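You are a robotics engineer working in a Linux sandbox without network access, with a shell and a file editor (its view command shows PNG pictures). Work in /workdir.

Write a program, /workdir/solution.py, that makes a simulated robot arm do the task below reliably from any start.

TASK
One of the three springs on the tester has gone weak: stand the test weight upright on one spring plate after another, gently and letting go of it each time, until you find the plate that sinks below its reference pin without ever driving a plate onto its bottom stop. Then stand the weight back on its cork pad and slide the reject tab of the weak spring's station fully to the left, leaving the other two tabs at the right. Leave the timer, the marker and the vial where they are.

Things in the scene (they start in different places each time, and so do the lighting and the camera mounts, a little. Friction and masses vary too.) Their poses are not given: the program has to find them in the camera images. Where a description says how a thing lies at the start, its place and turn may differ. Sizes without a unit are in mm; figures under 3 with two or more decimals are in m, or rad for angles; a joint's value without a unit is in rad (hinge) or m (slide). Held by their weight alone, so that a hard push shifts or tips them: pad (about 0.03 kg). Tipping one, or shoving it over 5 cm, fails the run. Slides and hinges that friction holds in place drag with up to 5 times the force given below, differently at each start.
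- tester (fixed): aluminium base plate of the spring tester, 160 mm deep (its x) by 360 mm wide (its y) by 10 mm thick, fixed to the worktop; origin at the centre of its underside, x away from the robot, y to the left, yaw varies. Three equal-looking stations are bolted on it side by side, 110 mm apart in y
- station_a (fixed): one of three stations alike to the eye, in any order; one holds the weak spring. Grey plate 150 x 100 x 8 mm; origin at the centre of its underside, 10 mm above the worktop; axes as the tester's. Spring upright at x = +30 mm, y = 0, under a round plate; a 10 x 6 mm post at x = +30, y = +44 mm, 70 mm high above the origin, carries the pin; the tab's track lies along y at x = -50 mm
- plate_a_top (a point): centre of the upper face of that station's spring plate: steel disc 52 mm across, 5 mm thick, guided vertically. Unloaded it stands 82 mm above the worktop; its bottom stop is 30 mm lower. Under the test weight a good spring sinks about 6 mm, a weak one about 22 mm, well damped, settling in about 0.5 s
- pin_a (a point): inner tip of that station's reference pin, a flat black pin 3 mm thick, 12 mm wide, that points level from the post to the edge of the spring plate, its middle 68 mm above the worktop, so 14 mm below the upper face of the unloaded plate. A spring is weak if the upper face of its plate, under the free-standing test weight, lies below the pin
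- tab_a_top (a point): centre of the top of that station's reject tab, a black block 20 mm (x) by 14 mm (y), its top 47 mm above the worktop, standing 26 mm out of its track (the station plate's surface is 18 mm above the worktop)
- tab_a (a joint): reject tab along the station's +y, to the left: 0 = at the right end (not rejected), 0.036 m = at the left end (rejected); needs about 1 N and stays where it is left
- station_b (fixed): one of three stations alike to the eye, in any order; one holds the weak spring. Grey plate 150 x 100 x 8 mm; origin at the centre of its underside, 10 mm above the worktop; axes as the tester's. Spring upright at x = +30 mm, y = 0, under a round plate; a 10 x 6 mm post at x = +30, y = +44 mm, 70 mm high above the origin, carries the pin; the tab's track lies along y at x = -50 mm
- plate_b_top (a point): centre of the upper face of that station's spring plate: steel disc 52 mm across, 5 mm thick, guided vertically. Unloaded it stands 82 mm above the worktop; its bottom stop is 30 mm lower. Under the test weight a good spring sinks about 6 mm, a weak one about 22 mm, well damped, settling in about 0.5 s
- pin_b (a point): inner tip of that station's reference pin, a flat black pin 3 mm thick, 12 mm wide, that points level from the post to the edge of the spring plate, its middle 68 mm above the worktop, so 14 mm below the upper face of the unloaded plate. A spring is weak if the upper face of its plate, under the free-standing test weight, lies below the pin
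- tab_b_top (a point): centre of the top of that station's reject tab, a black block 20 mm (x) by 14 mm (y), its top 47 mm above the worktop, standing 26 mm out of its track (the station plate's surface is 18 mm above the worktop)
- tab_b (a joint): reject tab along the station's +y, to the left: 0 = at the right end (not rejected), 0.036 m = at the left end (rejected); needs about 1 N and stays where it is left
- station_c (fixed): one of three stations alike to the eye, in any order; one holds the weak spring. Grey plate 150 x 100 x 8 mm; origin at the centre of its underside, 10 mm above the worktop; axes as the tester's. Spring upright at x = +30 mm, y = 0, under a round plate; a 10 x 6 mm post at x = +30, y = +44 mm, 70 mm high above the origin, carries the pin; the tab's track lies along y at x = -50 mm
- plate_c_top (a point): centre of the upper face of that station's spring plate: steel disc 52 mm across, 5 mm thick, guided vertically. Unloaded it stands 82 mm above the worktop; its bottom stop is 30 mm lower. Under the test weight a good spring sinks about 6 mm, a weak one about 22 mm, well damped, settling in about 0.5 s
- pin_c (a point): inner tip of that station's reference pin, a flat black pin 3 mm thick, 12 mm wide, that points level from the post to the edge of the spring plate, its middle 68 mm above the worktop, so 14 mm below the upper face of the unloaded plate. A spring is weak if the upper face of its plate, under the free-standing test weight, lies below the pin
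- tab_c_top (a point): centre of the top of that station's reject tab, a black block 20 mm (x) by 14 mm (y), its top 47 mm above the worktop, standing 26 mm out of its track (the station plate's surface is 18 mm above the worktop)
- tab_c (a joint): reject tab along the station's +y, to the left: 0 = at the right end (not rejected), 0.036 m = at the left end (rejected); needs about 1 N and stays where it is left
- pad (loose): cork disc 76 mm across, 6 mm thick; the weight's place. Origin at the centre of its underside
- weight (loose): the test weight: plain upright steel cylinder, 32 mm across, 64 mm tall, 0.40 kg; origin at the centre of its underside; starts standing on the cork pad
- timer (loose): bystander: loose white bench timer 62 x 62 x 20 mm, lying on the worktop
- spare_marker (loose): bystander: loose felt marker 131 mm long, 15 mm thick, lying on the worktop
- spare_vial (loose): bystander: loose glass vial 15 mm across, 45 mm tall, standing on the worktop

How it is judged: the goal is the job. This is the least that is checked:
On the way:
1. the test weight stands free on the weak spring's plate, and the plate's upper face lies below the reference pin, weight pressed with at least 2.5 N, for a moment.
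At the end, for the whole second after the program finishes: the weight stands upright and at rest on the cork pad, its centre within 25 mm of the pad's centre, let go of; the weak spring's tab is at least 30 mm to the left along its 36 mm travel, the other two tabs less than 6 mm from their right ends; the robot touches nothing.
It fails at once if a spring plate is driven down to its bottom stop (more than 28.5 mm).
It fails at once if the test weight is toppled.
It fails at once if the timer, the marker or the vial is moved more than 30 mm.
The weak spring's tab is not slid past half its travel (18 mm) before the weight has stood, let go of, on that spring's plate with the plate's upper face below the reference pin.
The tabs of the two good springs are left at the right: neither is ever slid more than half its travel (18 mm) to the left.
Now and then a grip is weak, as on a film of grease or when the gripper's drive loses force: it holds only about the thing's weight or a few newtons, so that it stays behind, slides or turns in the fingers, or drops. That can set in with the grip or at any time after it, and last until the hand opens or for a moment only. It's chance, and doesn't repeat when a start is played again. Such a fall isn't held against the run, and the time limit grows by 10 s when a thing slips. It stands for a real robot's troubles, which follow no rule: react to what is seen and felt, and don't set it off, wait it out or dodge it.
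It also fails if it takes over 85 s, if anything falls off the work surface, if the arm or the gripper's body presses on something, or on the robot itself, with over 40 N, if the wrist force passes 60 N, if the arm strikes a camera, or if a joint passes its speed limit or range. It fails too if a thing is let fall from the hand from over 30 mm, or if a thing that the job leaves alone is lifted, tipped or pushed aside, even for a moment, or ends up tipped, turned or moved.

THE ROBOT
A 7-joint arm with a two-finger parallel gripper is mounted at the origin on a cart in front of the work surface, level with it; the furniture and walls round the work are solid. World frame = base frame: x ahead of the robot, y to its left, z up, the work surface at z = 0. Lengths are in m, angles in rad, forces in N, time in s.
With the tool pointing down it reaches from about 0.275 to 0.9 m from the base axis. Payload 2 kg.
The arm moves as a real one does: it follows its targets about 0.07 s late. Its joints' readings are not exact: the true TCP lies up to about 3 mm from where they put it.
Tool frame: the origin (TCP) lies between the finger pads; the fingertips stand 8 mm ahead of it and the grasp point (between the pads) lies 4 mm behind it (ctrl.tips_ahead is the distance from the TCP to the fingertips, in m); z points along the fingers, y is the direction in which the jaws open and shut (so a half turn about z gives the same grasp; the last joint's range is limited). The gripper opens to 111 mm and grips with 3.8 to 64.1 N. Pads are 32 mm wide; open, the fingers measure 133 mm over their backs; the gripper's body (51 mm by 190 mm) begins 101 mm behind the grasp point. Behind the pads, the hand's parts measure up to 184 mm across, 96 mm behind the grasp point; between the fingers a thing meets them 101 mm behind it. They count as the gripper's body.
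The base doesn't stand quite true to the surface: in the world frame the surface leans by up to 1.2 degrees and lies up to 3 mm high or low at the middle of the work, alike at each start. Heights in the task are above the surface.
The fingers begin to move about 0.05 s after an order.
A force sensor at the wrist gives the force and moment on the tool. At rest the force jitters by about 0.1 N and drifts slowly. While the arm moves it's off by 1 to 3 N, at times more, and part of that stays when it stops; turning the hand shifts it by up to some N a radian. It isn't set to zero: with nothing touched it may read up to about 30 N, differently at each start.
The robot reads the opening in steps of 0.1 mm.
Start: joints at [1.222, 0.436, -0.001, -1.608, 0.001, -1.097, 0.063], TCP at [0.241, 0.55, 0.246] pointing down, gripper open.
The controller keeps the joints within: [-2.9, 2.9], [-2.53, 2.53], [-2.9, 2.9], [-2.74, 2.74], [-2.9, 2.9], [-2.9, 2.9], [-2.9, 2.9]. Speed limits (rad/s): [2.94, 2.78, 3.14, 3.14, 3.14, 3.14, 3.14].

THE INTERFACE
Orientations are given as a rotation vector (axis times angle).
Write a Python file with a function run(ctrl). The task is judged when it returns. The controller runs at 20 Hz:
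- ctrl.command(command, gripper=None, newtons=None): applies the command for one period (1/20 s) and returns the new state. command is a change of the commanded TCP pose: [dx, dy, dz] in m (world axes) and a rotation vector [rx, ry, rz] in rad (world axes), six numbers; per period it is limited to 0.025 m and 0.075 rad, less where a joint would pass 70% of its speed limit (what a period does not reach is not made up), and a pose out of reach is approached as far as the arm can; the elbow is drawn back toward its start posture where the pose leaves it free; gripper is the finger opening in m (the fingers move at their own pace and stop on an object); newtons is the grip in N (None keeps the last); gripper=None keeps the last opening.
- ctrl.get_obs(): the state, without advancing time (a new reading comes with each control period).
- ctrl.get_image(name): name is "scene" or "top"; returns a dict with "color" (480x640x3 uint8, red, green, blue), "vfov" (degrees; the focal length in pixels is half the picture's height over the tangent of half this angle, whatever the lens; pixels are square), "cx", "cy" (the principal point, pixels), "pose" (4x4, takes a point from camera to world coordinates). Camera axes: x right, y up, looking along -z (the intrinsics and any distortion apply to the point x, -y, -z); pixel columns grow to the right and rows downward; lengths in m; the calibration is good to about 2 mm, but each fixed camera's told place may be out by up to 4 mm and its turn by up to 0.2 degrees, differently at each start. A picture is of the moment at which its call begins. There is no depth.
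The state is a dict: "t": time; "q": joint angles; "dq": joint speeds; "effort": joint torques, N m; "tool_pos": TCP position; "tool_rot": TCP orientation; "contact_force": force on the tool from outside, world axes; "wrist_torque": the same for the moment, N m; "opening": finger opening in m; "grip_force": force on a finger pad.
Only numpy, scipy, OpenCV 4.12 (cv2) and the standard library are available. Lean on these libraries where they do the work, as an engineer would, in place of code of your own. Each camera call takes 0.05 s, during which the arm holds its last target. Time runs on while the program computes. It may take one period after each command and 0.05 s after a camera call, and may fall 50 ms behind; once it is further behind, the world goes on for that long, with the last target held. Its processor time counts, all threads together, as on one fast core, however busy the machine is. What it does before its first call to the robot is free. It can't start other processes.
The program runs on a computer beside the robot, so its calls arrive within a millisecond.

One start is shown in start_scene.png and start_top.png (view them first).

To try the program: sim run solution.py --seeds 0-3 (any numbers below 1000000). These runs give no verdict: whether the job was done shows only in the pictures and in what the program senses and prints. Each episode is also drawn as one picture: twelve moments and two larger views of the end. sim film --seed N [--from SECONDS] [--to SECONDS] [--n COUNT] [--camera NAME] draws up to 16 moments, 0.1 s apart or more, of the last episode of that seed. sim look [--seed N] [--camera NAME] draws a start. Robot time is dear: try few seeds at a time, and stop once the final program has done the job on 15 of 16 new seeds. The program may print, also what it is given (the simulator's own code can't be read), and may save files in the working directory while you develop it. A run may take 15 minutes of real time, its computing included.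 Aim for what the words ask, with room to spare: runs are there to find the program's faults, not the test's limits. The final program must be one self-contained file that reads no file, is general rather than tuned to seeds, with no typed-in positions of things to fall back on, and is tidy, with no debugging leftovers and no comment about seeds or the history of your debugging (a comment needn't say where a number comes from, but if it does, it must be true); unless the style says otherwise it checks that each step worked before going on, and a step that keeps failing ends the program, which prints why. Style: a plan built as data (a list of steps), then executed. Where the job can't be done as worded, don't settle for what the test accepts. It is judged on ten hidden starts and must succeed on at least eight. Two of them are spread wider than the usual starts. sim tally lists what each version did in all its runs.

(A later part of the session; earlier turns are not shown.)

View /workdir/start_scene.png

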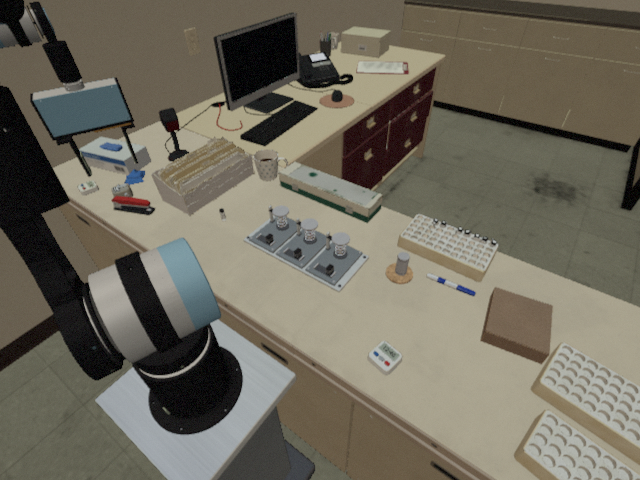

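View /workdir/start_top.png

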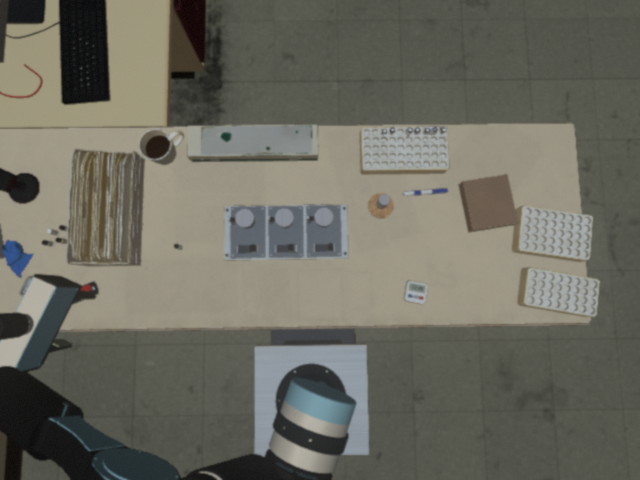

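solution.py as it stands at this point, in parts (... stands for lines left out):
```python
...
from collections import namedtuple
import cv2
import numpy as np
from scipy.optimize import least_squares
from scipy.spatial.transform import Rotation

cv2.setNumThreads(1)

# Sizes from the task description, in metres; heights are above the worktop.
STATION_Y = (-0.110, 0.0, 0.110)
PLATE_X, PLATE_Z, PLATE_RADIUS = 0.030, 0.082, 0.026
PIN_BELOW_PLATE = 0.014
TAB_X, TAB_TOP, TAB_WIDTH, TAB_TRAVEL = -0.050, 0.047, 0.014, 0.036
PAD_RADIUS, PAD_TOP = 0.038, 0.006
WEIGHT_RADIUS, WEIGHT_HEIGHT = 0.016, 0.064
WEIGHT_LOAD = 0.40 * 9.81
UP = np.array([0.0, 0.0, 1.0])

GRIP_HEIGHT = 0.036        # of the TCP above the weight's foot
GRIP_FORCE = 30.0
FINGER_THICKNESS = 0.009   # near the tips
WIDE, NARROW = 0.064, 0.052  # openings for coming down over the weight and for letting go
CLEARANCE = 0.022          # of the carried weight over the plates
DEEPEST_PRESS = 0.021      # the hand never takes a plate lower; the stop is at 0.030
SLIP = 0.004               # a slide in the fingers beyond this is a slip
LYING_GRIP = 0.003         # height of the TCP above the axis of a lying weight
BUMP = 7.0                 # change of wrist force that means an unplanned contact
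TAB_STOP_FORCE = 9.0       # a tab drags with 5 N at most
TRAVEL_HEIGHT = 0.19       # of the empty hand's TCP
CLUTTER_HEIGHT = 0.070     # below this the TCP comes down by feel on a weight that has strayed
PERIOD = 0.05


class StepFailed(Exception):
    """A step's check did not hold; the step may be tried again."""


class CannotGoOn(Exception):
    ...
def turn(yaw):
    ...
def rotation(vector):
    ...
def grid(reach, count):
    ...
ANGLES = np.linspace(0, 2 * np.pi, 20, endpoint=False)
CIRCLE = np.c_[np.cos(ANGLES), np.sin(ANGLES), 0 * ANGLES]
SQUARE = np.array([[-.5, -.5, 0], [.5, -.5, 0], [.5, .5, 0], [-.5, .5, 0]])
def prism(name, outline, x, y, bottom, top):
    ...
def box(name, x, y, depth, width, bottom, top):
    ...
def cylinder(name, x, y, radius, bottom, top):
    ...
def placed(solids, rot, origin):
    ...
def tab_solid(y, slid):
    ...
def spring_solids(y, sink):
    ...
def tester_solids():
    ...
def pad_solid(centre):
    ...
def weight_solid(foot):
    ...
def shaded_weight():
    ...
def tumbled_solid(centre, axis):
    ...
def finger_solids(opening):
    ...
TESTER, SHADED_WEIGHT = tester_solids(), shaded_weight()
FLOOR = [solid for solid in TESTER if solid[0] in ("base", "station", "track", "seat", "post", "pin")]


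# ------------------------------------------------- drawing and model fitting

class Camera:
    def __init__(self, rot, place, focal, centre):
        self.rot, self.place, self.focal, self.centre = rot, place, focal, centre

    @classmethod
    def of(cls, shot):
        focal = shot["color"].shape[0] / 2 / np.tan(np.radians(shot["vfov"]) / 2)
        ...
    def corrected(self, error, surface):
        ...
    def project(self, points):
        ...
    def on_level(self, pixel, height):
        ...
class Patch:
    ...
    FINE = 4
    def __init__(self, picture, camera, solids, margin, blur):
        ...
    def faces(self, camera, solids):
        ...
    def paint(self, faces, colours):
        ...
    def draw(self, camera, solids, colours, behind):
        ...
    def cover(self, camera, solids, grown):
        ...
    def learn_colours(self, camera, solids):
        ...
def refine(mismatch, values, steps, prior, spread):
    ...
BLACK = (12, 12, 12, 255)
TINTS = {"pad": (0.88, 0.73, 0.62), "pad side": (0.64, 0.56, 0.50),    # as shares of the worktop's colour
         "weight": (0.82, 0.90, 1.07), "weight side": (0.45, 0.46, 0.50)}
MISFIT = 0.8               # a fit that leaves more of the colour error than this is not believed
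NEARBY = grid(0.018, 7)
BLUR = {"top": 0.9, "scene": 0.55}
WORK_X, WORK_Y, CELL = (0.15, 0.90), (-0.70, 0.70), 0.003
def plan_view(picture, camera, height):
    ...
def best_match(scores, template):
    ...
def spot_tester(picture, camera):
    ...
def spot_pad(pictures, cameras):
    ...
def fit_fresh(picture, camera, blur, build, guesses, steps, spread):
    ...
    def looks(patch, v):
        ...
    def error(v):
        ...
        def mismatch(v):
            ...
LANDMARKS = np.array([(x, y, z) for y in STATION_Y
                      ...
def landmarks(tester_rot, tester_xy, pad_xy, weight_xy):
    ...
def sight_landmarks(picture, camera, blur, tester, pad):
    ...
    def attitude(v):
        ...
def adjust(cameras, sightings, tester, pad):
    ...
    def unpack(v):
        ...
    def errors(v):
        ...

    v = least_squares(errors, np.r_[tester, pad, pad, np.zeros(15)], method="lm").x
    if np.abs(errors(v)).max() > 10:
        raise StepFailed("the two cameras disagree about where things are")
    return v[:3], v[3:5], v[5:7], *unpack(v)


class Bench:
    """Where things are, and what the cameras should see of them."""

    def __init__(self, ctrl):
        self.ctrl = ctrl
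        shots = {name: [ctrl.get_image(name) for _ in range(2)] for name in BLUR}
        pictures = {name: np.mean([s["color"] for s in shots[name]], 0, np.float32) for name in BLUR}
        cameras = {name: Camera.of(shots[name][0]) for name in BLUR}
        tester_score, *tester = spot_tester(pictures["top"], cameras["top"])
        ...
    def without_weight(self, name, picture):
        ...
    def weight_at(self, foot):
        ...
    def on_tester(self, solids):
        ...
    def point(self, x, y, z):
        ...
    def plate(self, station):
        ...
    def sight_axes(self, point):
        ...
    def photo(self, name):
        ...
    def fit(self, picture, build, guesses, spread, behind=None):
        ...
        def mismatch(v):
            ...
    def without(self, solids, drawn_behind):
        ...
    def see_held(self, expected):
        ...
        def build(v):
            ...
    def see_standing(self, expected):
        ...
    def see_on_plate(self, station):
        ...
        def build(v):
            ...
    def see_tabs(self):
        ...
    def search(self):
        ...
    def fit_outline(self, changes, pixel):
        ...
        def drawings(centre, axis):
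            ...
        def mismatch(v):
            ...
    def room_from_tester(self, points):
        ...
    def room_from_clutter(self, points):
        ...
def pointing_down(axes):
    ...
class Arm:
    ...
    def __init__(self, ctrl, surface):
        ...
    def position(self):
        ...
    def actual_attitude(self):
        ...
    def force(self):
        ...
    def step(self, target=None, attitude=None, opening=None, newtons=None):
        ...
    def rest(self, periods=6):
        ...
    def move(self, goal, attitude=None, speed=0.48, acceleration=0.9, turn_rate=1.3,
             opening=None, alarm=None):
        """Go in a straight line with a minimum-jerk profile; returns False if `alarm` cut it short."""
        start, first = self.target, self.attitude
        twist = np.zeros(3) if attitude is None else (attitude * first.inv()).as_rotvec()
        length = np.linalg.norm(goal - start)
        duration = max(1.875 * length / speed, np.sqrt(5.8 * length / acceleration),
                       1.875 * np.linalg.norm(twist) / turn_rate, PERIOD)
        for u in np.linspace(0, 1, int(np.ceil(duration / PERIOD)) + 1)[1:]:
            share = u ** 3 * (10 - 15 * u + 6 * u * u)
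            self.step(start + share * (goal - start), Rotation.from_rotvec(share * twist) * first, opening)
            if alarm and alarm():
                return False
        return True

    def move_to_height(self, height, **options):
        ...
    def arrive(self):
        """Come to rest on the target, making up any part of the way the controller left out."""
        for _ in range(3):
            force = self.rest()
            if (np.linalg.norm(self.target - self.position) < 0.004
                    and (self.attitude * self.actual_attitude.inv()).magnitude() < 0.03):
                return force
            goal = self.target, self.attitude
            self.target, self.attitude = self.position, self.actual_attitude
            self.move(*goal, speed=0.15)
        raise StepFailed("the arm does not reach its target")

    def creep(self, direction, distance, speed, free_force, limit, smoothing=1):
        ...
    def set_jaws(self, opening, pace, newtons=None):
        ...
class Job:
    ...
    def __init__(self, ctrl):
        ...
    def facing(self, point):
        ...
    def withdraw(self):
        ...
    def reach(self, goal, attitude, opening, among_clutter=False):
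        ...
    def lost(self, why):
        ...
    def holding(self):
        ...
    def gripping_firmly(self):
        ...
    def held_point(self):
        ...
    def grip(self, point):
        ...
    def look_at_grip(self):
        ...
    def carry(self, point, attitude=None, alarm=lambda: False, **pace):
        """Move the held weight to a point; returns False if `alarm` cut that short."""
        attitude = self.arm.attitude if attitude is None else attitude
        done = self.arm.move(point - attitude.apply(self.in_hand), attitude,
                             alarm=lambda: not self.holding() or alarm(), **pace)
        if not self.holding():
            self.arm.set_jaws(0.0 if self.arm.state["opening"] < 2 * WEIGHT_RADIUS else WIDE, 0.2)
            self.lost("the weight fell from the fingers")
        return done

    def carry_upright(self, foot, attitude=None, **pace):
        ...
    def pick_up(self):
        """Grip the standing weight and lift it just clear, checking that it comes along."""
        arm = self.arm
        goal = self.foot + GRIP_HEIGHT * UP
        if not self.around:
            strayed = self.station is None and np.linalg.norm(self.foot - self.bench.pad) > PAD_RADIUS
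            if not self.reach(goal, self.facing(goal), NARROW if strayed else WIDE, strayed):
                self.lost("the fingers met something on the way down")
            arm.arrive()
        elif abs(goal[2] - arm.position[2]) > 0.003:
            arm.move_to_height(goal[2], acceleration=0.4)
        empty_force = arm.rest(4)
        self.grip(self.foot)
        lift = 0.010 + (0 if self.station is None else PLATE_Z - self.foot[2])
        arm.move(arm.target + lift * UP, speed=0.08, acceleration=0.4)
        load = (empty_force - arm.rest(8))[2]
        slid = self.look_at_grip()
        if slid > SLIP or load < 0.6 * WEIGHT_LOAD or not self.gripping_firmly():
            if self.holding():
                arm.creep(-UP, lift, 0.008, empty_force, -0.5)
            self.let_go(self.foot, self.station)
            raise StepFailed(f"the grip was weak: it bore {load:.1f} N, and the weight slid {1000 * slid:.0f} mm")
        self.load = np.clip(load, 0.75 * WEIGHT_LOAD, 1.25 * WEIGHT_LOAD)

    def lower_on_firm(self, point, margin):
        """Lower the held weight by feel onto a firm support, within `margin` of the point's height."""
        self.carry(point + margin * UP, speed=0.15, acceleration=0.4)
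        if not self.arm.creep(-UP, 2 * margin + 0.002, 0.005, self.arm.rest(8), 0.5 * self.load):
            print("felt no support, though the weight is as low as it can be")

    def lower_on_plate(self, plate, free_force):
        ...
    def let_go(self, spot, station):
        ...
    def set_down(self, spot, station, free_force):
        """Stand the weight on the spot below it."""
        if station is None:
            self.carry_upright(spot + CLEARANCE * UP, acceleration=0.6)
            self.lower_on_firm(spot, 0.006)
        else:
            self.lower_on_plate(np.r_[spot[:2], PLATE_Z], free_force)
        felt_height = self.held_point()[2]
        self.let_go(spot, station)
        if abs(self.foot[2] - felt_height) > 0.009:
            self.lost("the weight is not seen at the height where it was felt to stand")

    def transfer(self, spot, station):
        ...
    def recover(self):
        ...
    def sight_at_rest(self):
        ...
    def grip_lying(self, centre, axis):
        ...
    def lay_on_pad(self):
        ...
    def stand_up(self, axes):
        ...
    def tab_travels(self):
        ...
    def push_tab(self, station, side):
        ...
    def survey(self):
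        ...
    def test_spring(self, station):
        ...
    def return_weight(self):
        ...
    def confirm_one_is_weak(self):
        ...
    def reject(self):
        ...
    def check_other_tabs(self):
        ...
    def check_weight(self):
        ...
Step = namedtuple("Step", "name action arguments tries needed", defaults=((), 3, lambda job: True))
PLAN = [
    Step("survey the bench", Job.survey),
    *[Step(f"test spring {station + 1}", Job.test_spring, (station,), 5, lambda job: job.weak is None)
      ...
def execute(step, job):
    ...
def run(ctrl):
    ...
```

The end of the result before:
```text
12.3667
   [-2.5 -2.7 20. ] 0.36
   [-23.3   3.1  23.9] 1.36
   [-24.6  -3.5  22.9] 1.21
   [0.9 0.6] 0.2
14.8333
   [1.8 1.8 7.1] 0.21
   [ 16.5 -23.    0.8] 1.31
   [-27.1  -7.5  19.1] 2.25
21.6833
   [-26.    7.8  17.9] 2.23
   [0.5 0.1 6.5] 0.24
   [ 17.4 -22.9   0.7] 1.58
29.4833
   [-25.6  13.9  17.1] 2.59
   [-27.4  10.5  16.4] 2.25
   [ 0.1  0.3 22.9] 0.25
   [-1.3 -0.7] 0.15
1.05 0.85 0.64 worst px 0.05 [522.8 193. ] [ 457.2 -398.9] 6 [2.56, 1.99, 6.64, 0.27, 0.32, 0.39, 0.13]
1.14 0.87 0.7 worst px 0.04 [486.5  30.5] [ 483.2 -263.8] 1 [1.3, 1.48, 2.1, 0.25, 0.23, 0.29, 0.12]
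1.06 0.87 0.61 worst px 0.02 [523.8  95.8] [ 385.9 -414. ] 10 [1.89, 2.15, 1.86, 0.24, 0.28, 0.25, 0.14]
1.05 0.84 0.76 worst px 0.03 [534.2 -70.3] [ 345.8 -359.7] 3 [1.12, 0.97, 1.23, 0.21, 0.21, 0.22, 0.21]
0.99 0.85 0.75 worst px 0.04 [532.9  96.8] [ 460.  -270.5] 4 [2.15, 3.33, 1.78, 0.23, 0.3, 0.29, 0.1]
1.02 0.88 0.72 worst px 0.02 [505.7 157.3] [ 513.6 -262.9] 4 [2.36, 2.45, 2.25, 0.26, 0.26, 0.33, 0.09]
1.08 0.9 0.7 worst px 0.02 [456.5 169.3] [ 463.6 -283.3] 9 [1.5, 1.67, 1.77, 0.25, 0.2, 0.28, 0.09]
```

```bash
cd /workdir; python3 - <<'E'
s=open('solution.py').read()
def rep(a,b,n=1):
    global s
    assert s.count(a)==n,(s.count(a),a)
    s=s.replace(a,b)
rep('''            self.arm.set_jaws(0.0 if self.arm.state["opening"] < 2 * WEIGHT_RADIUS else WIDE, 0.2)
''','')
rep('raise StepFailed("the arm does not reach its target")','raise CannotGoOn("the arm does not reach its target")')
rep('print("felt no support, though the weight is as low as it can be")','print("felt no support at the height of the pad; going by sight")')
rep("if abs(self.foot[2] - felt_height) > 0.009:","if station is not None and abs(self.foot[2] - felt_height) > 0.009:")
rep('''        """Go in a straight line with a minimum-jerk profile; returns False if `alarm` cut it short."""
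''','''        """Go to a pose with a minimum-jerk profile; returns False if `alarm` cut that short.

        The path is straight, unless it must bow outward to keep away from the base.
        """
''')
rep('''        for u in np.linspace(0, 1, int''','''        line = np.linspace(start, goal, 21) * (1, 1, 0)
        radii = np.linalg.norm(line, axis=1)
        bow = line[radii.argmin()] * (max(min(INNER_REACH, radii[0], radii[-1]) / radii.min(), 1) - 1)
        for u in np.linspace(0, 1, int''')
rep("self.step(start + share * (goal - start), Rotation.from_rotvec(share * twist) * first, opening)",
"self.step(start + share * (goal - start) + np.sin(np.pi * share) * bow,\n                      Rotation.from_rotvec(share * twist) * first, opening)")
rep("PERIOD = 0.05\n","INNER_REACH = 0.34         # paths keep this far from the base axis\nPERIOD = 0.05\n")
rep("WIDE, NARROW = 0.064, 0.052  # openings for coming down over the weight and for letting go","WIDE = 0.064               # opening for coming down over the weight\nNARROW = 0.052             # opening for letting go, and among other things")
rep("# Sizes from the task description, in metres; heights are above the worktop.","# Sizes in metres and forces in newtons; heights are above the worktop.")
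rep('''    def __init__(self, rot, place, focal, centre):''','''    """A pinhole camera."""

    def __init__(self, rot, place, focal, centre):''')
rep("\n\nclass Bench:","\n\n# ------------------------------------------------------------------ bench\n\nclass Bench:")
rep('''            raise StepFailed(f"the grip was weak: it bore {load:.1f} N, and the weight slid {1000 * slid:.0f} mm")''','''            raise StepFailed(f"weak grip: it bore {load:.1f} N, and the weight slid {1000 * slid:.0f} mm")''')
open('solution.py','w').write(s)
E
sed -n '/^def sight_landmarks/,/^class Job/p' solution.py; python3 -m pyflakes solution.py 2>/dev/null; sim run solution.py --seeds 100-107
```

```text
def sight_landmarks(picture, camera, blur, tester, pad):
    """Pixels of the landmarks in one picture."""
    def attitude(v):
        return turn(v[2]) @ rotation([v[3], 0, 0])

    t = fit_fresh(
        picture, camera, blur, lambda v: placed(TESTER, attitude(v), (v[0], v[1], 0)),
        [(tester[0] + x, tester[1] + y, tester[2], 0) for x, y in grid(0.008, 3)],
        (0.0015, 0.0015, 0.01, 0.015), (0.03, 0.03, 0.1, 0.02))
    p = fit_fresh(
        picture, camera, blur, lambda v: [pad_solid(v), weight_solid((v[2], v[3], PAD_TOP))],
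        [(*(pad + shift), *(pad + shift + off)) for shift in grid(0.008, 3) for off in grid(0.014, 3)],
        [0.0015] * 4, [0.03] * 4)
    return camera.project(landmarks(attitude(t), t[:2], p[:2], p[2:]))


def adjust(cameras, sightings, tester, pad):
    """Layout, worktop plane and camera errors that best explain both cameras' landmarks."""
    middle = np.array([tester[0], (tester[1] + pad[1]) / 2, 0])
    spread = np.r_[0.003, 0.015, 0.015, np.tile([0.0025] * 3 + [0.002] * 3, 2)]

    def unpack(v):
        lean = rotation([v[8], v[9], 0])
        surface = lean, middle + v[7] * UP - lean @ middle
        return surface, {"top": cameras["top"].corrected(v[10:16], surface),
                         "scene": cameras["scene"].corrected(v[16:22], surface)}

    def errors(v):
        points = landmarks(turn(v[2]), v[:2], v[3:5], v[5:7])
        misses = [(eye.project(points) - sightings[name]).ravel() / 0.2
                  for name, eye in unpack(v)[1].items()]
        return np.concatenate(misses + [v[7:] / spread])

    v = least_squares(errors, np.r_[tester, pad, pad, np.zeros(15)], method="lm").x
    if np.abs(errors(v)).max() > 10:
        raise StepFailed("the two cameras disagree about where things are")
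    return v[:3], v[3:5], v[5:7], *unpack(v)


# ------------------------------------------------------------------ bench

class Bench:
    """Where things are, and what the cameras should see of them."""

    def __init__(self, ctrl):
        self.ctrl = ctrl
        shots = {name: [ctrl.get_image(name) for _ in range(2)] for name in BLUR}
        pictures = {name: np.mean([s["color"] for s in shots[name]], 0, np.float32) for name in BLUR}
        cameras = {name: Camera.of(shots[name][0]) for name in BLUR}
        tester_score, *tester = spot_tester(pictures["top"], cameras["top"])
        pad_score, *pad = spot_pad(pictures, cameras)
        if tester_score < 0.5 or pad_score < 0.35:
            raise StepFailed("cannot see the " + ("tester" if tester_score < 0.5 else "cork pad"))
        sightings = {name: sight_landmarks(pictures[name], cameras[name], BLUR[name], tester, pad)
                     for name in BLUR}
        tester, pad, weight, self.surface, self.cameras = adjust(cameras, sightings, tester, pad)
        self.axes, self.origin = turn(tester[2]), np.r_[tester[:2], 0]
        self.pad = np.r_[pad, PAD_TOP]
        self.weight = np.r_[weight, PAD_TOP]
        self.backdrop = {name: self.without_weight(name, pictures[name]) for name in BLUR}
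        self.colours = {"finger": BLACK, "finger side": BLACK}
        scene = self.cameras["scene"]
        for solids in self.on_tester(TESTER), [pad_solid(self.pad), *self.weight_at(self.weight)]:
            patch = Patch(pictures["scene"], scene, solids, 6, BLUR["scene"])
            self.colours.update(patch.learn_colours(scene, solids)[0])

    def without_weight(self, name, picture):
        """A first picture with the weight painted out."""
        camera, pad, weight = self.cameras[name], pad_solid(self.pad), weight_solid(self.weight)
        backdrop = picture.copy()
        patch = Patch(backdrop, camera, [pad, weight], 6, BLUR[name])
        colours, ground, _ = patch.learn_colours(camera, [pad, weight])
        hidden = patch.cover(camera, [weight], 2)
        patch.seen[hidden] = patch.draw(camera, [pad], colours, ground)[hidden]
        return backdrop

    def weight_at(self, foot):
        return placed(SHADED_WEIGHT, self.sight_axes(foot), foot)

    def on_tester(self, solids):
        return placed(solids, self.axes, self.origin)

    def point(self, x, y, z):
        return self.axes @ (x, y, z) + self.origin

    def plate(self, station):
        return self.point(PLATE_X, STATION_Y[station], PLATE_Z)

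    def sight_axes(self, point):
        """Level axes at a point: x along the scene camera's line of sight, y across it."""
        x, y, _ = point - self.cameras["scene"].place
        return turn(np.arctan2(y, x))

    def photo(self, name):
        """A new picture, brought to the exposure of the backdrop."""
        picture = self.ctrl.get_image(name)["color"].astype(np.float32)
        now, before = picture[::6, ::6], self.backdrop[name][::6, ::6]
        lit = (now.min(2) > 70) & (before.min(2) > 70)
        return picture * np.median(before[lit] / now[lit], axis=0)

    def fit(self, picture, build, guesses, spread, behind=None):
        """Fit `build`'s parameters to a scene picture, starting from the best of the guesses.

        Returns them, and the colour error on the weight or tab as a share of the error without it.
        """
        camera, colours = self.cameras["scene"], self.colours
        extent = [solid for guess in guesses for solid in build(guess)]
        patch = Patch(picture, camera, extent, 4, BLUR["scene"])
        behind = (self.backdrop["scene"] if behind is None else behind)[patch.window]

        def mismatch(v):
            return (patch.draw(camera, build(v), colours, behind) - patch.seen).ravel()

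        values = start = np.array(min(guesses, key=lambda v: np.abs(mismatch(v)).sum()), float)
        for _ in range(4):
            values = refine(mismatch, values, np.full(len(start), 0.0012), start, spread)
        sought = [solid for solid in build(values) if solid[0].startswith(("weight", "tab"))]
        inside = patch.cover(camera, sought, 0)
        error = np.abs(mismatch(values)).reshape(patch.seen.shape)[inside].sum()
        return values, error / (np.abs(behind - patch.seen)[inside].sum() + 1)

    def without(self, solids, drawn_behind):
        """The scene backdrop with some of the tester's parts painted out."""
        camera, backdrop = self.cameras["scene"], self.backdrop["scene"].copy()
        patch = Patch(backdrop, camera, solids, 8, BLUR["scene"])
        hidden = patch.cover(camera, solids, 2)
        filled = cv2.inpaint(patch.seen.astype(np.uint8), hidden.astype(np.uint8), 2, cv2.INPAINT_TELEA)
        patch.seen[hidden] = patch.draw(camera, drawn_behind, self.colours, filled)[hidden]
        return backdrop

    def see_held(self, expected):
        """Foot of the weight between the fingers, which may have slid down from `expected`."""
        axes = self.sight_axes(expected)

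        def build(v):
            side = expected + axes[:, 1] * v[0]
            return placed(finger_solids(2 * WEIGHT_RADIUS), axes, side) + self.weight_at(side + v[1] * UP)

        guesses = [(0, drop) for drop in np.arange(0.004, -0.041, -0.004)]
        (across, drop), misfit = self.fit(self.photo("scene"), build, guesses, (0.005, 0.01))
        return expected + axes[:, 1] * across + drop * UP if misfit < MISFIT else None

    def see_standing(self, expected):
        """Foot of the weight standing free near `expected`, on a firm support."""
        shift, misfit = self.fit(self.photo("scene"), lambda v: self.weight_at(expected + (*v, 0)),
                                 NEARBY, (0.01, 0.01))
        return expected + (*shift, 0) if misfit < MISFIT else None

    def see_on_plate(self, station):
        """Foot of the weight standing free on a plate, whose sinking is measured with it."""
        y, centre = STATION_Y[station], self.plate(station)

        def build(v):
            return self.on_tester(spring_solids(y, v[2])) + self.weight_at(centre + (v[0], v[1], -v[2]))

        behind = self.without(self.on_tester(spring_solids(y, 0)), self.on_tester(FLOOR))
        guesses = [(*shift, sink) for sink in (0.006, PIN_BELOW_PLATE, 0.022) for shift in NEARBY]
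        (*shift, sink), misfit = self.fit(self.photo("scene"), build, guesses, [0.01] * 3, behind)
        return centre + (*shift, -sink) if misfit < MISFIT else None

    def see_tabs(self):
        """How far each tab has been slid to the left (NaN where it cannot be made out)."""
        picture, travels = self.photo("scene"), []
        for y in STATION_Y:
            behind = self.without(self.on_tester([tab_solid(y, 0)]), self.on_tester(FLOOR))
            (slid,), misfit = self.fit(picture, lambda v: self.on_tester([tab_solid(y, v[0])]),
                                       np.linspace(0, TAB_TRAVEL, 10)[:, None], [0.01], behind)
            travels.append(slid if misfit < MISFIT else np.nan)
        return np.array(travels)

    def search(self):
        """Centre and axis of the weight anywhere, from what has changed in both pictures."""
        changes = {}
        for name in BLUR:
            change = np.abs(cv2.GaussianBlur(self.photo(name) - self.backdrop[name], (0, 0), 0.7))
            changes[name] = np.dstack([255 * np.clip((change.max(2) - 7) / 10, 0, 1)] * 3)
        _, _, stats, middles = cv2.connectedComponentsWithStats((changes["top"][..., 0] > 127).astype(np.uint8))
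        found = [self.fit_outline(changes, middle) for area, middle in zip(stats[:, 4], middles)
                 if 60 < area < 900 and WORK_X[0] < self.cameras["top"].on_level(middle, 0)[0] < WORK_X[1]]
        overlap, centre, axis = max(found, key=lambda f: f[0], default=(0, None, None))
        return (centre, axis) if overlap > 0.35 else None

    def fit_outline(self, changes, pixel):
        """The weight's pose that best fills the changed areas near a pixel of the top picture."""
        white = {"weight": (255,) * 4, "weight side": (255,) * 4}
        centres = [self.cameras["top"].on_level(pixel, z) for z in np.arange(0.016, 0.12, 0.012)]
        axes = [UP] + [turn(yaw)[:, 0] for yaw in np.radians(np.arange(0, 180, 20))]
        extent = [tumbled_solid(centre, UP) for centre in (centres[0], centres[-1])]
        patches = {name: Patch(changes[name], self.cameras[name], extent, 14, BLUR[name]) for name in BLUR}

        def drawings(centre, axis):
            solids = [tumbled_solid(centre, axis)]
            return [(patch.draw(self.cameras[name], solids, white, 0)[..., 0].ravel(), patch.seen[..., 0].ravel())
                    for name, patch in patches.items()]

        def mismatch(v):
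            return np.concatenate([drawn - seen for drawn, seen in drawings(v[:3], v[3:])]) / 10

        values = start = min((np.r_[centre, axis] for centre in centres for axis in axes),
                             key=lambda v: np.abs(mismatch(v)).sum())
        for _ in range(8):
            values = refine(mismatch, values, [0.002] * 3 + [0.08] * 3, start, [0.02] * 3 + [0.3] * 3)
        overlap = min(np.minimum(drawn, seen).sum() / (np.maximum(drawn, seen).sum() + 1)
                      for drawn, seen in drawings(values[:3], values[3:]))
        return overlap, values[:3], values[3:] / np.linalg.norm(values[3:])

    def room_from_tester(self, points):
        """Least level gap between the points and the tester's plates, pins and tabs."""
        parts = [(self.point(x, y + aside, 0), radius) for y in STATION_Y for x, aside, radius in
                 ((PLATE_X, 0, PLATE_RADIUS), (PLATE_X, 0.040, 0.008), (TAB_X, -TAB_TRAVEL / 2, 0.012))]
        return min(np.linalg.norm((points - centre)[:, :2], axis=1).min() - radius for centre, radius in parts)

    def room_from_clutter(self, points):
        """Least level gap between the points and whatever does not look like bare worktop."""
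        view = plan_view(self.backdrop["top"], self.cameras["top"], 0.01)
        clutter = (np.abs(view - 1).max(2) > 0.13).astype(np.uint8)
        clutter = cv2.morphologyEx(clutter, cv2.MORPH_CLOSE, np.ones((7, 7)))
        room = CELL * (cv2.distanceTransform(1 - clutter, cv2.DIST_L2, 3)
                       - cv2.distanceTransform(clutter, cv2.DIST_L2, 3))
        cells = np.rint((points[:, :2] - (WORK_X[0], WORK_Y[0])) / CELL).astype(int)
        return room[tuple(cells.clip(0, np.array(room.shape) - 1).T)].min()


# -------------------------------------------------------------------- arm

def pointing_down(axes):
    """Tool attitude with the fingers down the z of `axes` and the jaws opening along their y."""
    return Rotation.from_matrix(axes * (1, -1, -1))


class Arm:
    """Smooth and guarded motion of the hand, in the worktop's frame."""

    def __init__(self, ctrl, surface):
        self.ctrl = ctrl
        self.lean, self.origin = surface
        self.state = ctrl.get_obs()
        self.home = self.target, self.attitude = self.position, self.actual_attitude

    @property
    def position(self):
        return self.lean.T @ (self.state["tool_pos"] - self.origin)

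    @property
    def actual_attitude(self):
        return Rotation.from_matrix(self.lean.T @ rotation(self.state["tool_rot"]))

    @property
    def force(self):
        return self.lean.T @ self.state["contact_force"]

    def step(self, target=None, attitude=None, opening=None, newtons=None):
        target = self.target if target is None else target
        attitude = self.attitude if attitude is None else attitude
        change = np.r_[self.lean @ (target - self.target),
                       self.lean @ (attitude * self.attitude.inv()).as_rotvec()]
        self.state = self.ctrl.command(change, opening, newtons)
        self.target, self.attitude = target, attitude

    def rest(self, periods=6):
        """Hold still; returns the mean force over the later half of the time."""
        forces = []
        for _ in range(periods):
            self.step()
            forces.append(self.force)
        return np.mean(forces[periods // 2:], 0)

    def move(self, goal, attitude=None, speed=0.48, acceleration=0.9, turn_rate=1.3,
             opening=None, alarm=None):
        """Go to a pose with a minimum-jerk profile; returns False if `alarm` cut that short.

        The path is straight, unless it must bow outward to keep away from the base.
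        """
        start, first = self.target, self.attitude
        twist = np.zeros(3) if attitude is None else (attitude * first.inv()).as_rotvec()
        length = np.linalg.norm(goal - start)
        duration = max(1.875 * length / speed, np.sqrt(5.8 * length / acceleration),
                       1.875 * np.linalg.norm(twist) / turn_rate, PERIOD)
        line = np.linspace(start, goal, 21) * (1, 1, 0)
        radii = np.linalg.norm(line, axis=1)
        bow = line[radii.argmin()] * (max(min(INNER_REACH, radii[0], radii[-1]) / radii.min(), 1) - 1)
        for u in np.linspace(0, 1, int(np.ceil(duration / PERIOD)) + 1)[1:]:
            share = u ** 3 * (10 - 15 * u + 6 * u * u)
            self.step(start + share * (goal - start) + np.sin(np.pi * share) * bow,
                      Rotation.from_rotvec(share * twist) * first, opening)
            if alarm and alarm():
                return False
        return True

    def move_to_height(self, height, **options):
        return self.move(np.r_[self.target[:2], height], **options)

    def arrive(self):
        """Come to rest on the target, making up any part of the way the controller left out."""
        for _ in range(3):
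            force = self.rest()
            if (np.linalg.norm(self.target - self.position) < 0.004
                    and (self.attitude * self.actual_attitude.inv()).magnitude() < 0.03):
                return force
            goal = self.target, self.attitude
            self.target, self.attitude = self.position, self.actual_attitude
            self.move(*goal, speed=0.15)
        raise CannotGoOn("the arm does not reach its target")

    def creep(self, direction, distance, speed, free_force, limit, smoothing=1):
        """Advance until the force against the motion reaches `limit`; returns whether it did."""
        resistances = []
        for _ in range(int(np.ceil(distance / (speed * PERIOD)))):
            self.step(self.target + direction * speed * PERIOD)
            resistances.append((free_force - self.force) @ direction)
            if np.mean(resistances[-smoothing:]) >= limit:
                return True
        return False

    def set_jaws(self, opening, pace, newtons=None):
        """Move the fingers at `pace` (m/s) to an opening, or until they bear on something."""
        now = self.state["opening"]
        for value in np.linspace(now, opening, int(abs(opening - now) / (pace * PERIOD)) + 2)[1:]:
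            self.step(opening=value, newtons=newtons)


# -------------------------------------------------------------------- job

class Job:
seed 100: ran (48.47 s, 0.72 s of it while the program computed)
  peaks (forces smoothed over 0.04 s; joint_speed as a share of its limit): {'wrist_N': 10.4, 'joint_speed': 0.52}
  printed:
    station 1 from the right: the plate sinks 7 mm
    station 2 from the right: the plate sinks 6 mm
    station 3 from the right: the plate sinks 23 mm
    tabs, from the right station on (mm): [-0.  0. 33.]
    done: station 3 from the right is rejected
seed 101: ran (51.38 s, 0.78 s of it while the program computed)
  peaks (forces smoothed over 0.04 s; joint_speed as a share of its limit): {'wrist_N': 11.2, 'joint_speed': 0.43}
  printed:
    test spring 1, try 1: weak grip: it bore -2.8 N, and the weight slid 10 mm
    station 1 from the right: the plate sinks 7 mm
    test spring 2, try 1: weak grip: it bore 4.2 N, and the weight slid 5 mm
    station 2 from the right: the plate sinks 23 mm
    tabs, from the right station on (mm): [-0. 33. -0.]
    done: station 2 from the right is rejected
seed 102: ran (34.59 s, 0.79 s of it while the program computed)
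  peaks (forces smoothed over 0.04 s; joint_speed as a share of its limit): {'wrist_N': 11.84, 'joint_speed': 0.41}
  printed:
    station 1 from the right: the plate sinks 23 mm
    tabs, from the right station on (mm): [34. -0.  0.]
    done: station 1 from the right is rejected
seed 103: ran (41.16 s, 0.66 s of it while the program computed)
  peaks (forces smoothed over 0.04 s; joint_speed as a share of its limit): {'wrist_N': 11.19, 'joint_speed': 0.38}
  printed:
    station 1 from the right: the plate sinks 6 mm
    station 2 from the right: the plate sinks 23 mm
    tabs, from the right station on (mm): [-0. 33. -0.]
    done: station 2 from the right is rejected
seed 104: ran (35.48 s, 0.78 s of it while the program computed)
  peaks (forces smoothed over 0.04 s; joint_speed as a share of its limit): {'wrist_N': 8.8, 'joint_speed': 0.4}
  printed:
    station 1 from the right: the plate sinks 24 mm
    tabs, from the right station on (mm): [34.  0.  0.]
    done: station 1 from the right is rejected
seed 105: ran (50.08 s, 0.78 s of it while the program computed)
  peaks (forces smoothed over 0.04 s; joint_speed as a share of its limit): {'wrist_N': 9.73, 'joint_speed': 0.42}
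  printed:
    station 1 from the right: the plate sinks 5 mm
    station 2 from the right: the plate sinks 6 mm
    station 3 from the right: the plate sinks 22 mm
    tabs, from the right station on (mm): [ 0. -0. 34.]
    done: station 3 from the right is rejected
seed 106: ran (34.08 s, 0.78 s of it while the program computed)
  peaks (forces smoothed over 0.04 s; joint_speed as a share of its limit): {'wrist_N': 12.03, 'joint_speed': 0.35}
  printed:
    station 1 from the right: the plate sinks 23 mm
    tabs, from the right station on (mm): [32. -0.  0.]
    done: station 1 from the right is rejected
seed 107: ran (43.36 s, 0.81 s of it while the program computed)
  peaks (forces smoothed over 0.04 s; joint_speed as a share of its limit): {'wrist_N': 11.91, 'joint_speed': 0.41}
  printed:
    station 1 from the right: the plate sinks 7 mm
    station 2 from the right: the plate sinks 23 mm
    tabs, from the right station on (mm): [-0. 35.  0.]
    done: station 2 from the right is rejected
seed 100 drawn, picture: /workdir/pics/film_41_100.png
seed 101 drawn, picture: /workdir/pics/film_41_101.png
seed 102 drawn, picture: /workdir/pics/film_41_102.png
seed 103 drawn, picture: /workdir/pics/film_41_103.png
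seed 104 drawn, picture: /workdir/pics/film_41_104.png
seed 105 drawn, picture: /workdir/pics/film_41_105.png
seed 106 drawn, picture: /workdir/pics/film_41_106.png
seed 107 drawn, picture: /workdir/pics/film_41_107.png
8 run
```

```bash
cd /workdir; sim run solution.py --seeds 108-115 | grep -v drawn; python3 - <<'E'
import cv2,glob,numpy as np
T=[]
for s in range(100,116):
    f=sorted(glob.glob(f'/workdir/pics/film_*_{s}.png'))[-1]; im=cv2.imread(f)
    c=cv2.resize(im[675+140:675+370,600+190:600+480],None,fx=1.7,fy=1.7,interpolation=cv2.INTER_CUBIC); cv2.putText(c,str(s),(5,380),0,.8,(0,0,255),2); T.append(c)
cv2.imwrite('/workdir/pics/ends.png',np.vstack([np.hstack(T[i:i+4]) for i in range(0,16,4)]))
E
```

View /workdir/pics/ends.png

View /workdir/pics/film_41_101.png

```text
seed 108: ran (41.91 s, 0.81 s of it while the program computed)
  peaks (forces smoothed over 0.04 s; joint_speed as a share of its limit): {'wrist_N': 13.88, 'joint_speed': 0.38}
  printed:
    station 1 from the right: the plate sinks 6 mm
    station 2 from the right: the plate sinks 23 mm
    tabs, from the right station on (mm): [ 0. 35.  0.]
    done: station 2 from the right is rejected
seed 109: ran (40.46 s, 0.71 s of it while the program computed)
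  peaks (forces smoothed over 0.04 s; joint_speed as a share of its limit): {'wrist_N': 10.59, 'joint_speed': 0.45}
  printed:
    station 1 from the right: the plate sinks 6 mm
    station 2 from the right: the plate sinks 23 mm
    tabs, from the right station on (mm): [-0. 34. -0.]
    done: station 2 from the right is rejected
seed 110: ran (37.15 s, 0.7 s of it while the program computed)
  peaks (forces smoothed over 0.04 s; joint_speed as a share of its limit): {'wrist_N': 10.03, 'joint_speed': 0.41}
  printed:
    station 1 from the right: the plate sinks 23 mm
    the weight slid 5 mm in the fingers
    tabs, from the right station on (mm): [33.  0. -0.]
    done: station 1 from the right is rejected
seed 111: ran (42.7 s, 0.8 s of it while the program computed)
  peaks (forces smoothed over 0.04 s; joint_speed as a share of its limit): {'wrist_N': 11.04, 'joint_speed': 0.37}
  printed:
    station 1 from the right: the plate sinks 6 mm
    station 2 from the right: the plate sinks 24 mm
    tabs, from the right station on (mm): [-0. 34. -0.]
    done: station 2 from the right is rejected
seed 112: ran (33.47 s, 0.77 s of it while the program computed)
  peaks (forces smoothed over 0.04 s; joint_speed as a share of its limit): {'wrist_N': 11.33, 'joint_speed': 0.35}
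  printed:
    station 1 from the right: the plate sinks 22 mm
    tabs, from the right station on (mm): [33. -0. -0.]
    done: station 1 from the right is rejected
seed 113: ran (49.83 s, 0.63 s of it while the program computed)
  peaks (forces smoothed over 0.04 s; joint_speed as a share of its limit): {'wrist_N': 10.73, 'joint_speed': 0.42}
  printed:
    station 1 from the right: the plate sinks 6 mm
    station 2 from the right: the plate sinks 5 mm
    station 3 from the right: the plate sinks 22 mm
    tabs, from the right station on (mm): [ 0.  0. 32.]
    done: station 3 from the right is rejected
seed 114: ran (49.55 s, 0.75 s of it while the program computed)
  peaks (forces smoothed over 0.04 s; joint_speed as a share of its limit): {'wrist_N': 10.53, 'joint_speed': 0.41}
  printed:
    station 1 from the right: the plate sinks 5 mm
    station 2 from the right: the plate sinks 6 mm
    station 3 from the right: the plate sinks 22 mm
    tabs, from the right station on (mm): [-0.  0. 35.]
    done: station 3 from the right is rejected
seed 115: ran (41.2 s, 0.75 s of it while the program computed)
  peaks (forces smoothed over 0.04 s; joint_speed as a share of its limit): {'wrist_N': 11.03, 'joint_speed': 0.36}
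  printed:
    station 1 from the right: the plate sinks 6 mm
    station 2 from the right: the plate sinks 22 mm
    tabs, from the right station on (mm): [-0. 34.  0.]
    done: station 2 from the right is rejected
8 run
```

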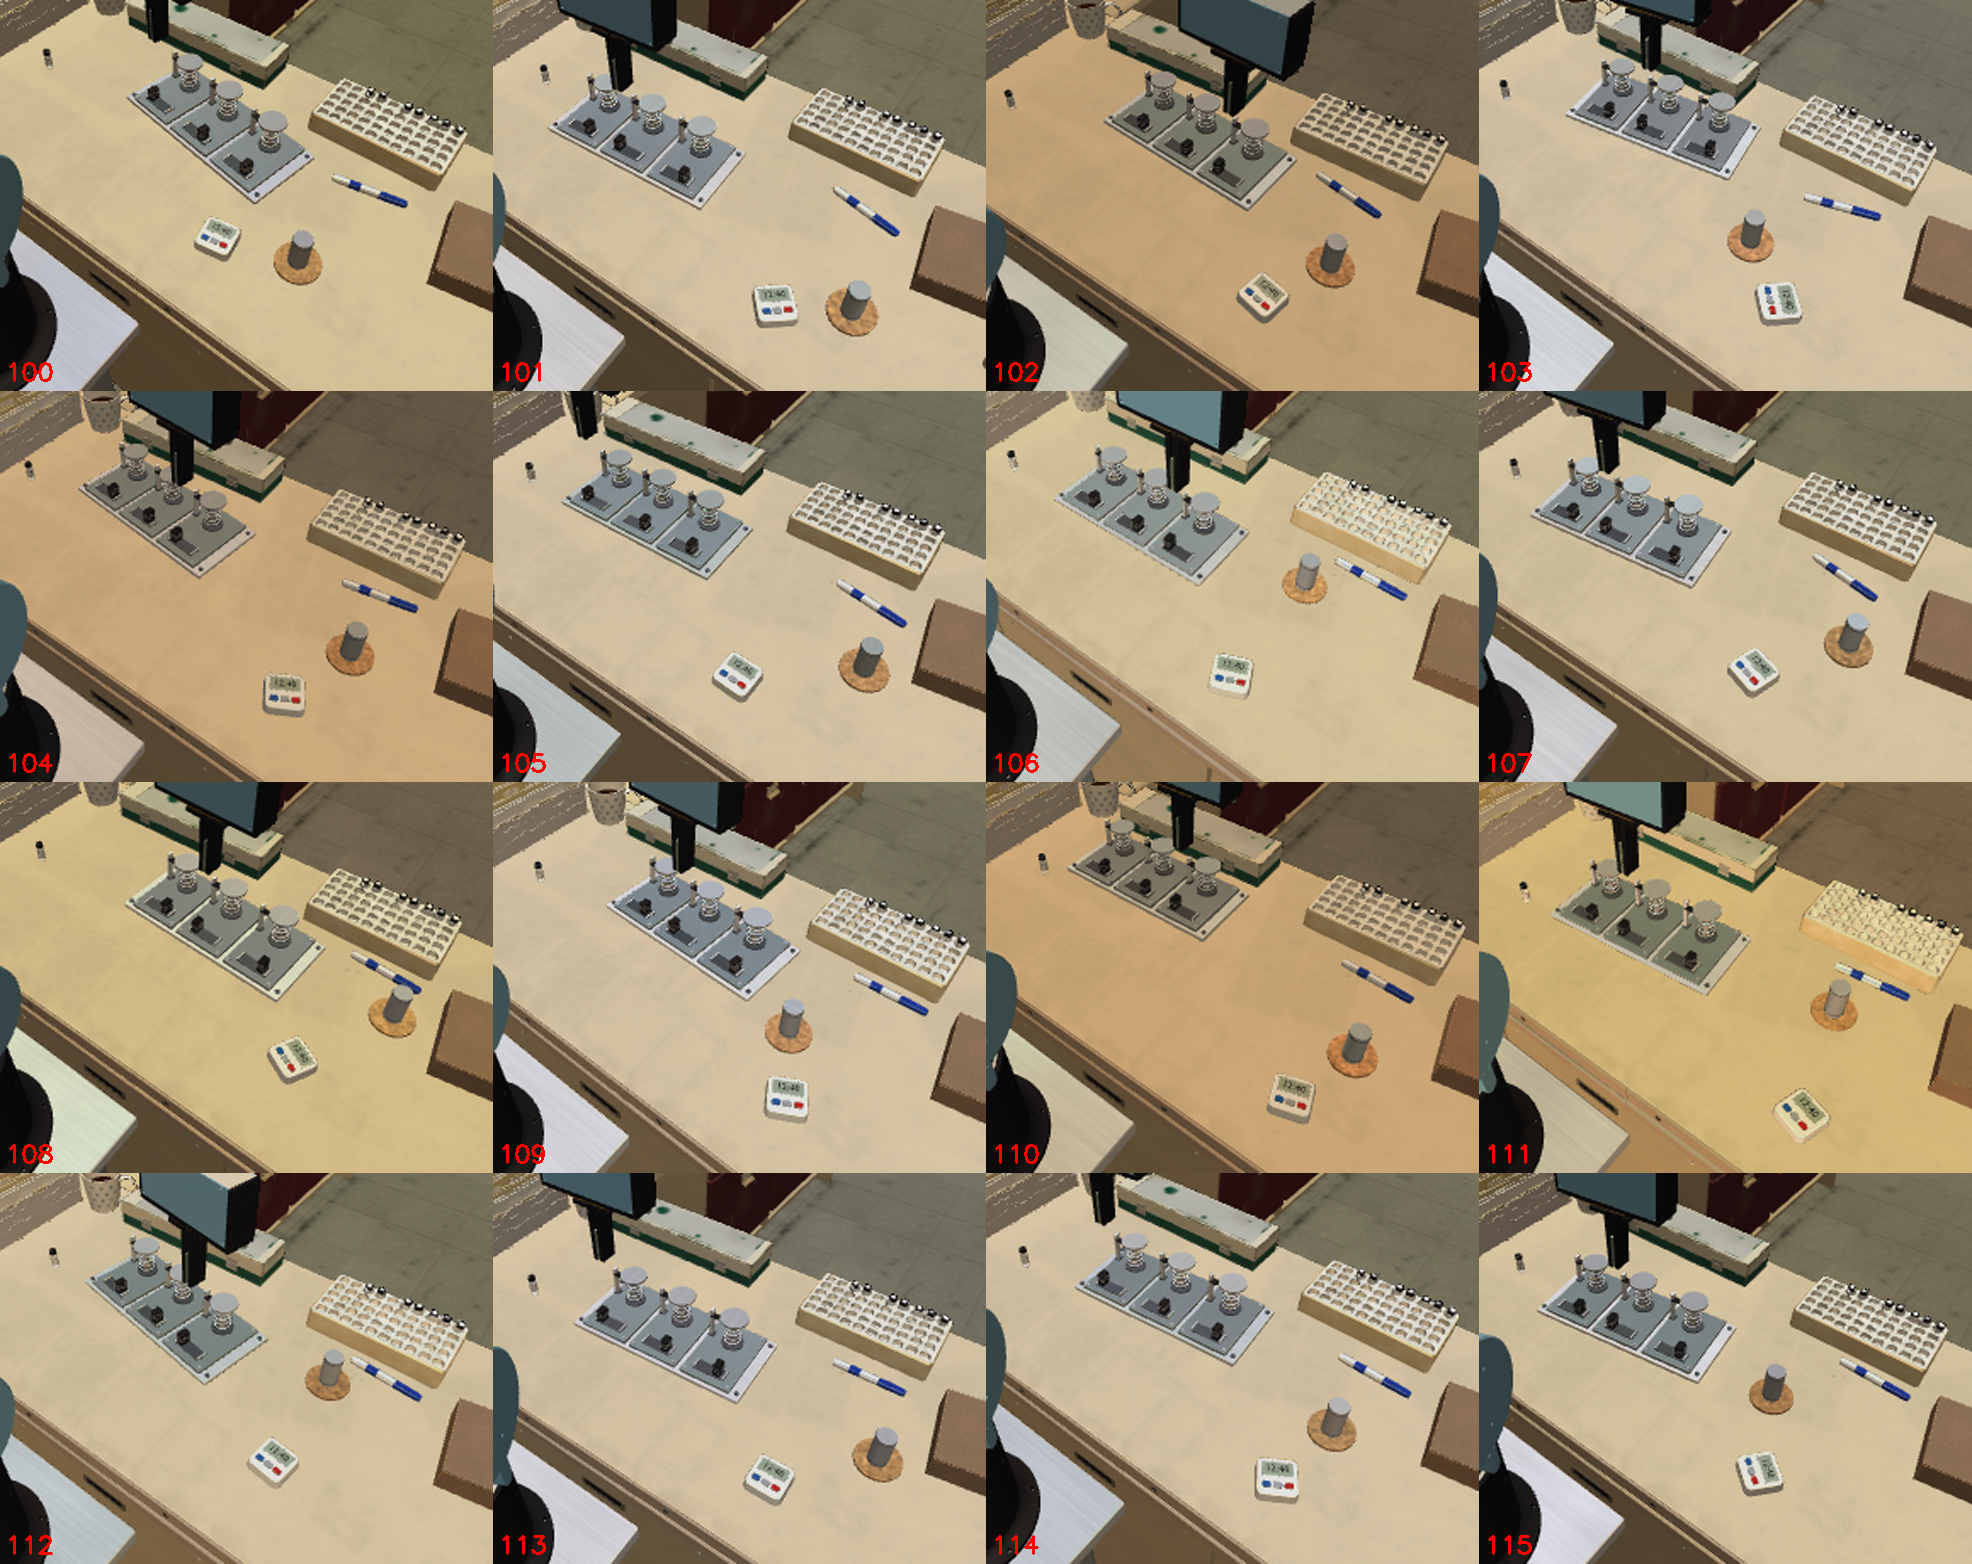

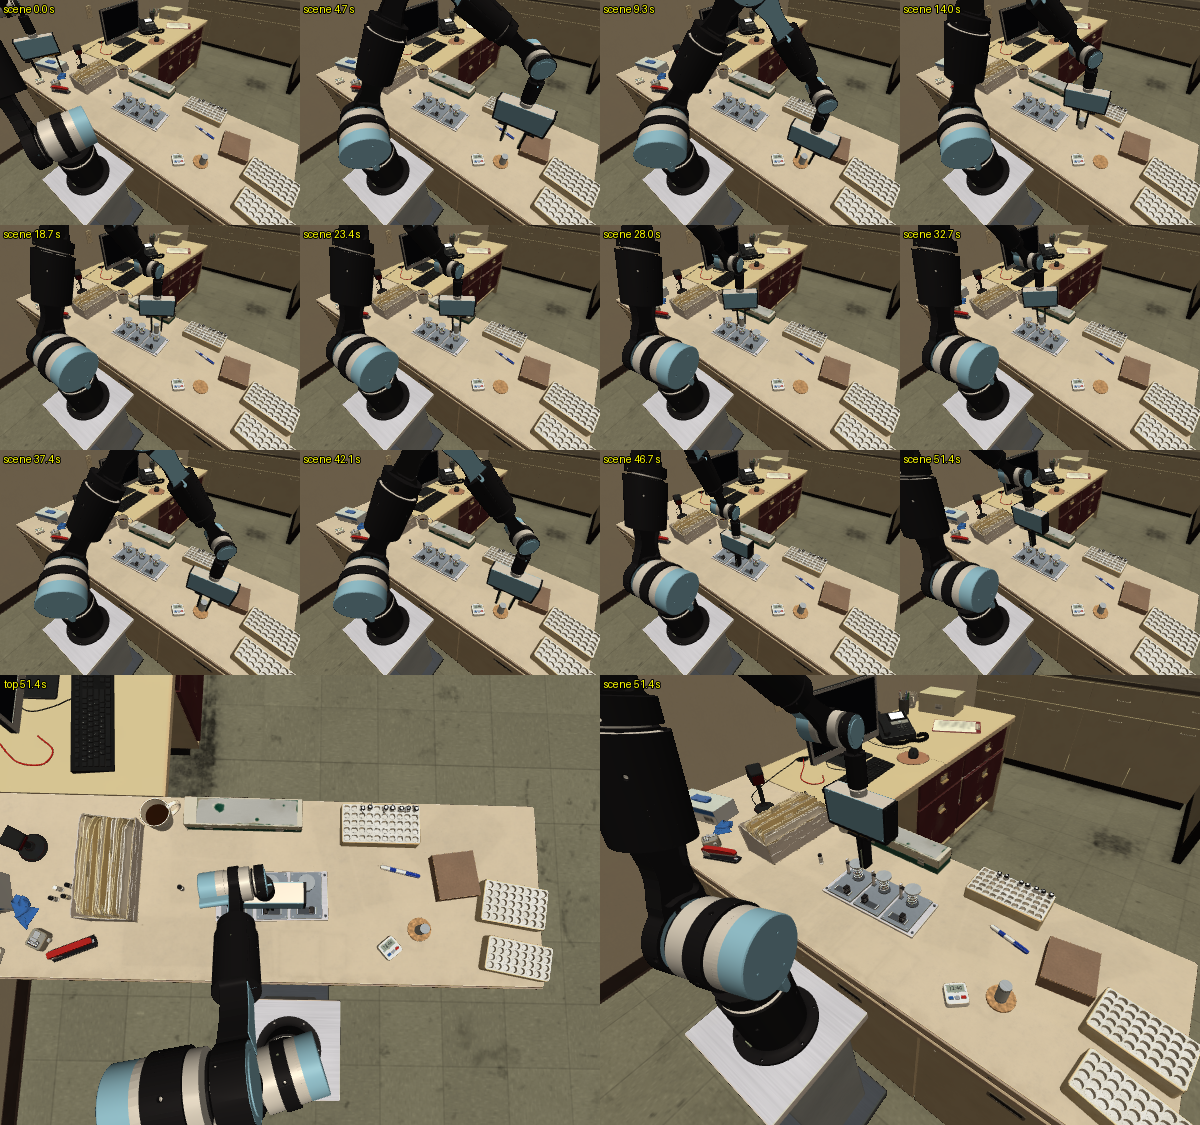

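```bash
cd /workdir; mkdir -p dev_files; mv d probe.py p2.py v.py v2.py vis.py t[1-5].py tiles.py lg.py dev.py devtail.py drop.py dev_files/; rm -rf __pycache__; sim tally | tail -30; grep -n -i -E "seed|debug|open\(" solution.py; ls
```

```text
version 1, probe.py: 8 runs, on seeds 0-7; peak wrist force 0 N, highest fall 0 mm, largest shift of a thing to be left alone 0 mm
version 2, p2.py: 2 runs, on seeds 0-1; peak wrist force 20 N, highest fall 0 mm, largest shift of a thing to be left alone 0 mm
version 3, dev.py: 3 runs, on seeds 1-3; peak wrist force 13 N, highest fall 0 mm, largest shift of a thing to be left alone 0 mm
version 4, dev.py: 8 runs, on seeds 4-11; peak wrist force 14 N, highest fall 0 mm, largest shift of a thing to be left alone 0 mm
version 5, dev.py: 3 runs, on seeds 12-14; peak wrist force 84 N, highest fall 71 mm, largest shift of a thing to be left alone 0 mm
version 6, dev.py: 6 runs, on seeds 13,15-19; peak wrist force 25 N, highest fall 81 mm, largest shift of a thing to be left alone 0 mm
version 7, dev.py: 3 runs, on seeds 16,20-21; peak wrist force 12 N, highest fall 71 mm, largest shift of a thing to be left alone 0 mm
version 8, solution.py as it stands: 16 runs, on seeds 100-115; peak wrist force 14 N, highest fall 0 mm, largest shift of a thing to be left alone 0 mm
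dev_files
pics
solution.py
start_scene.png
start_top.png
```

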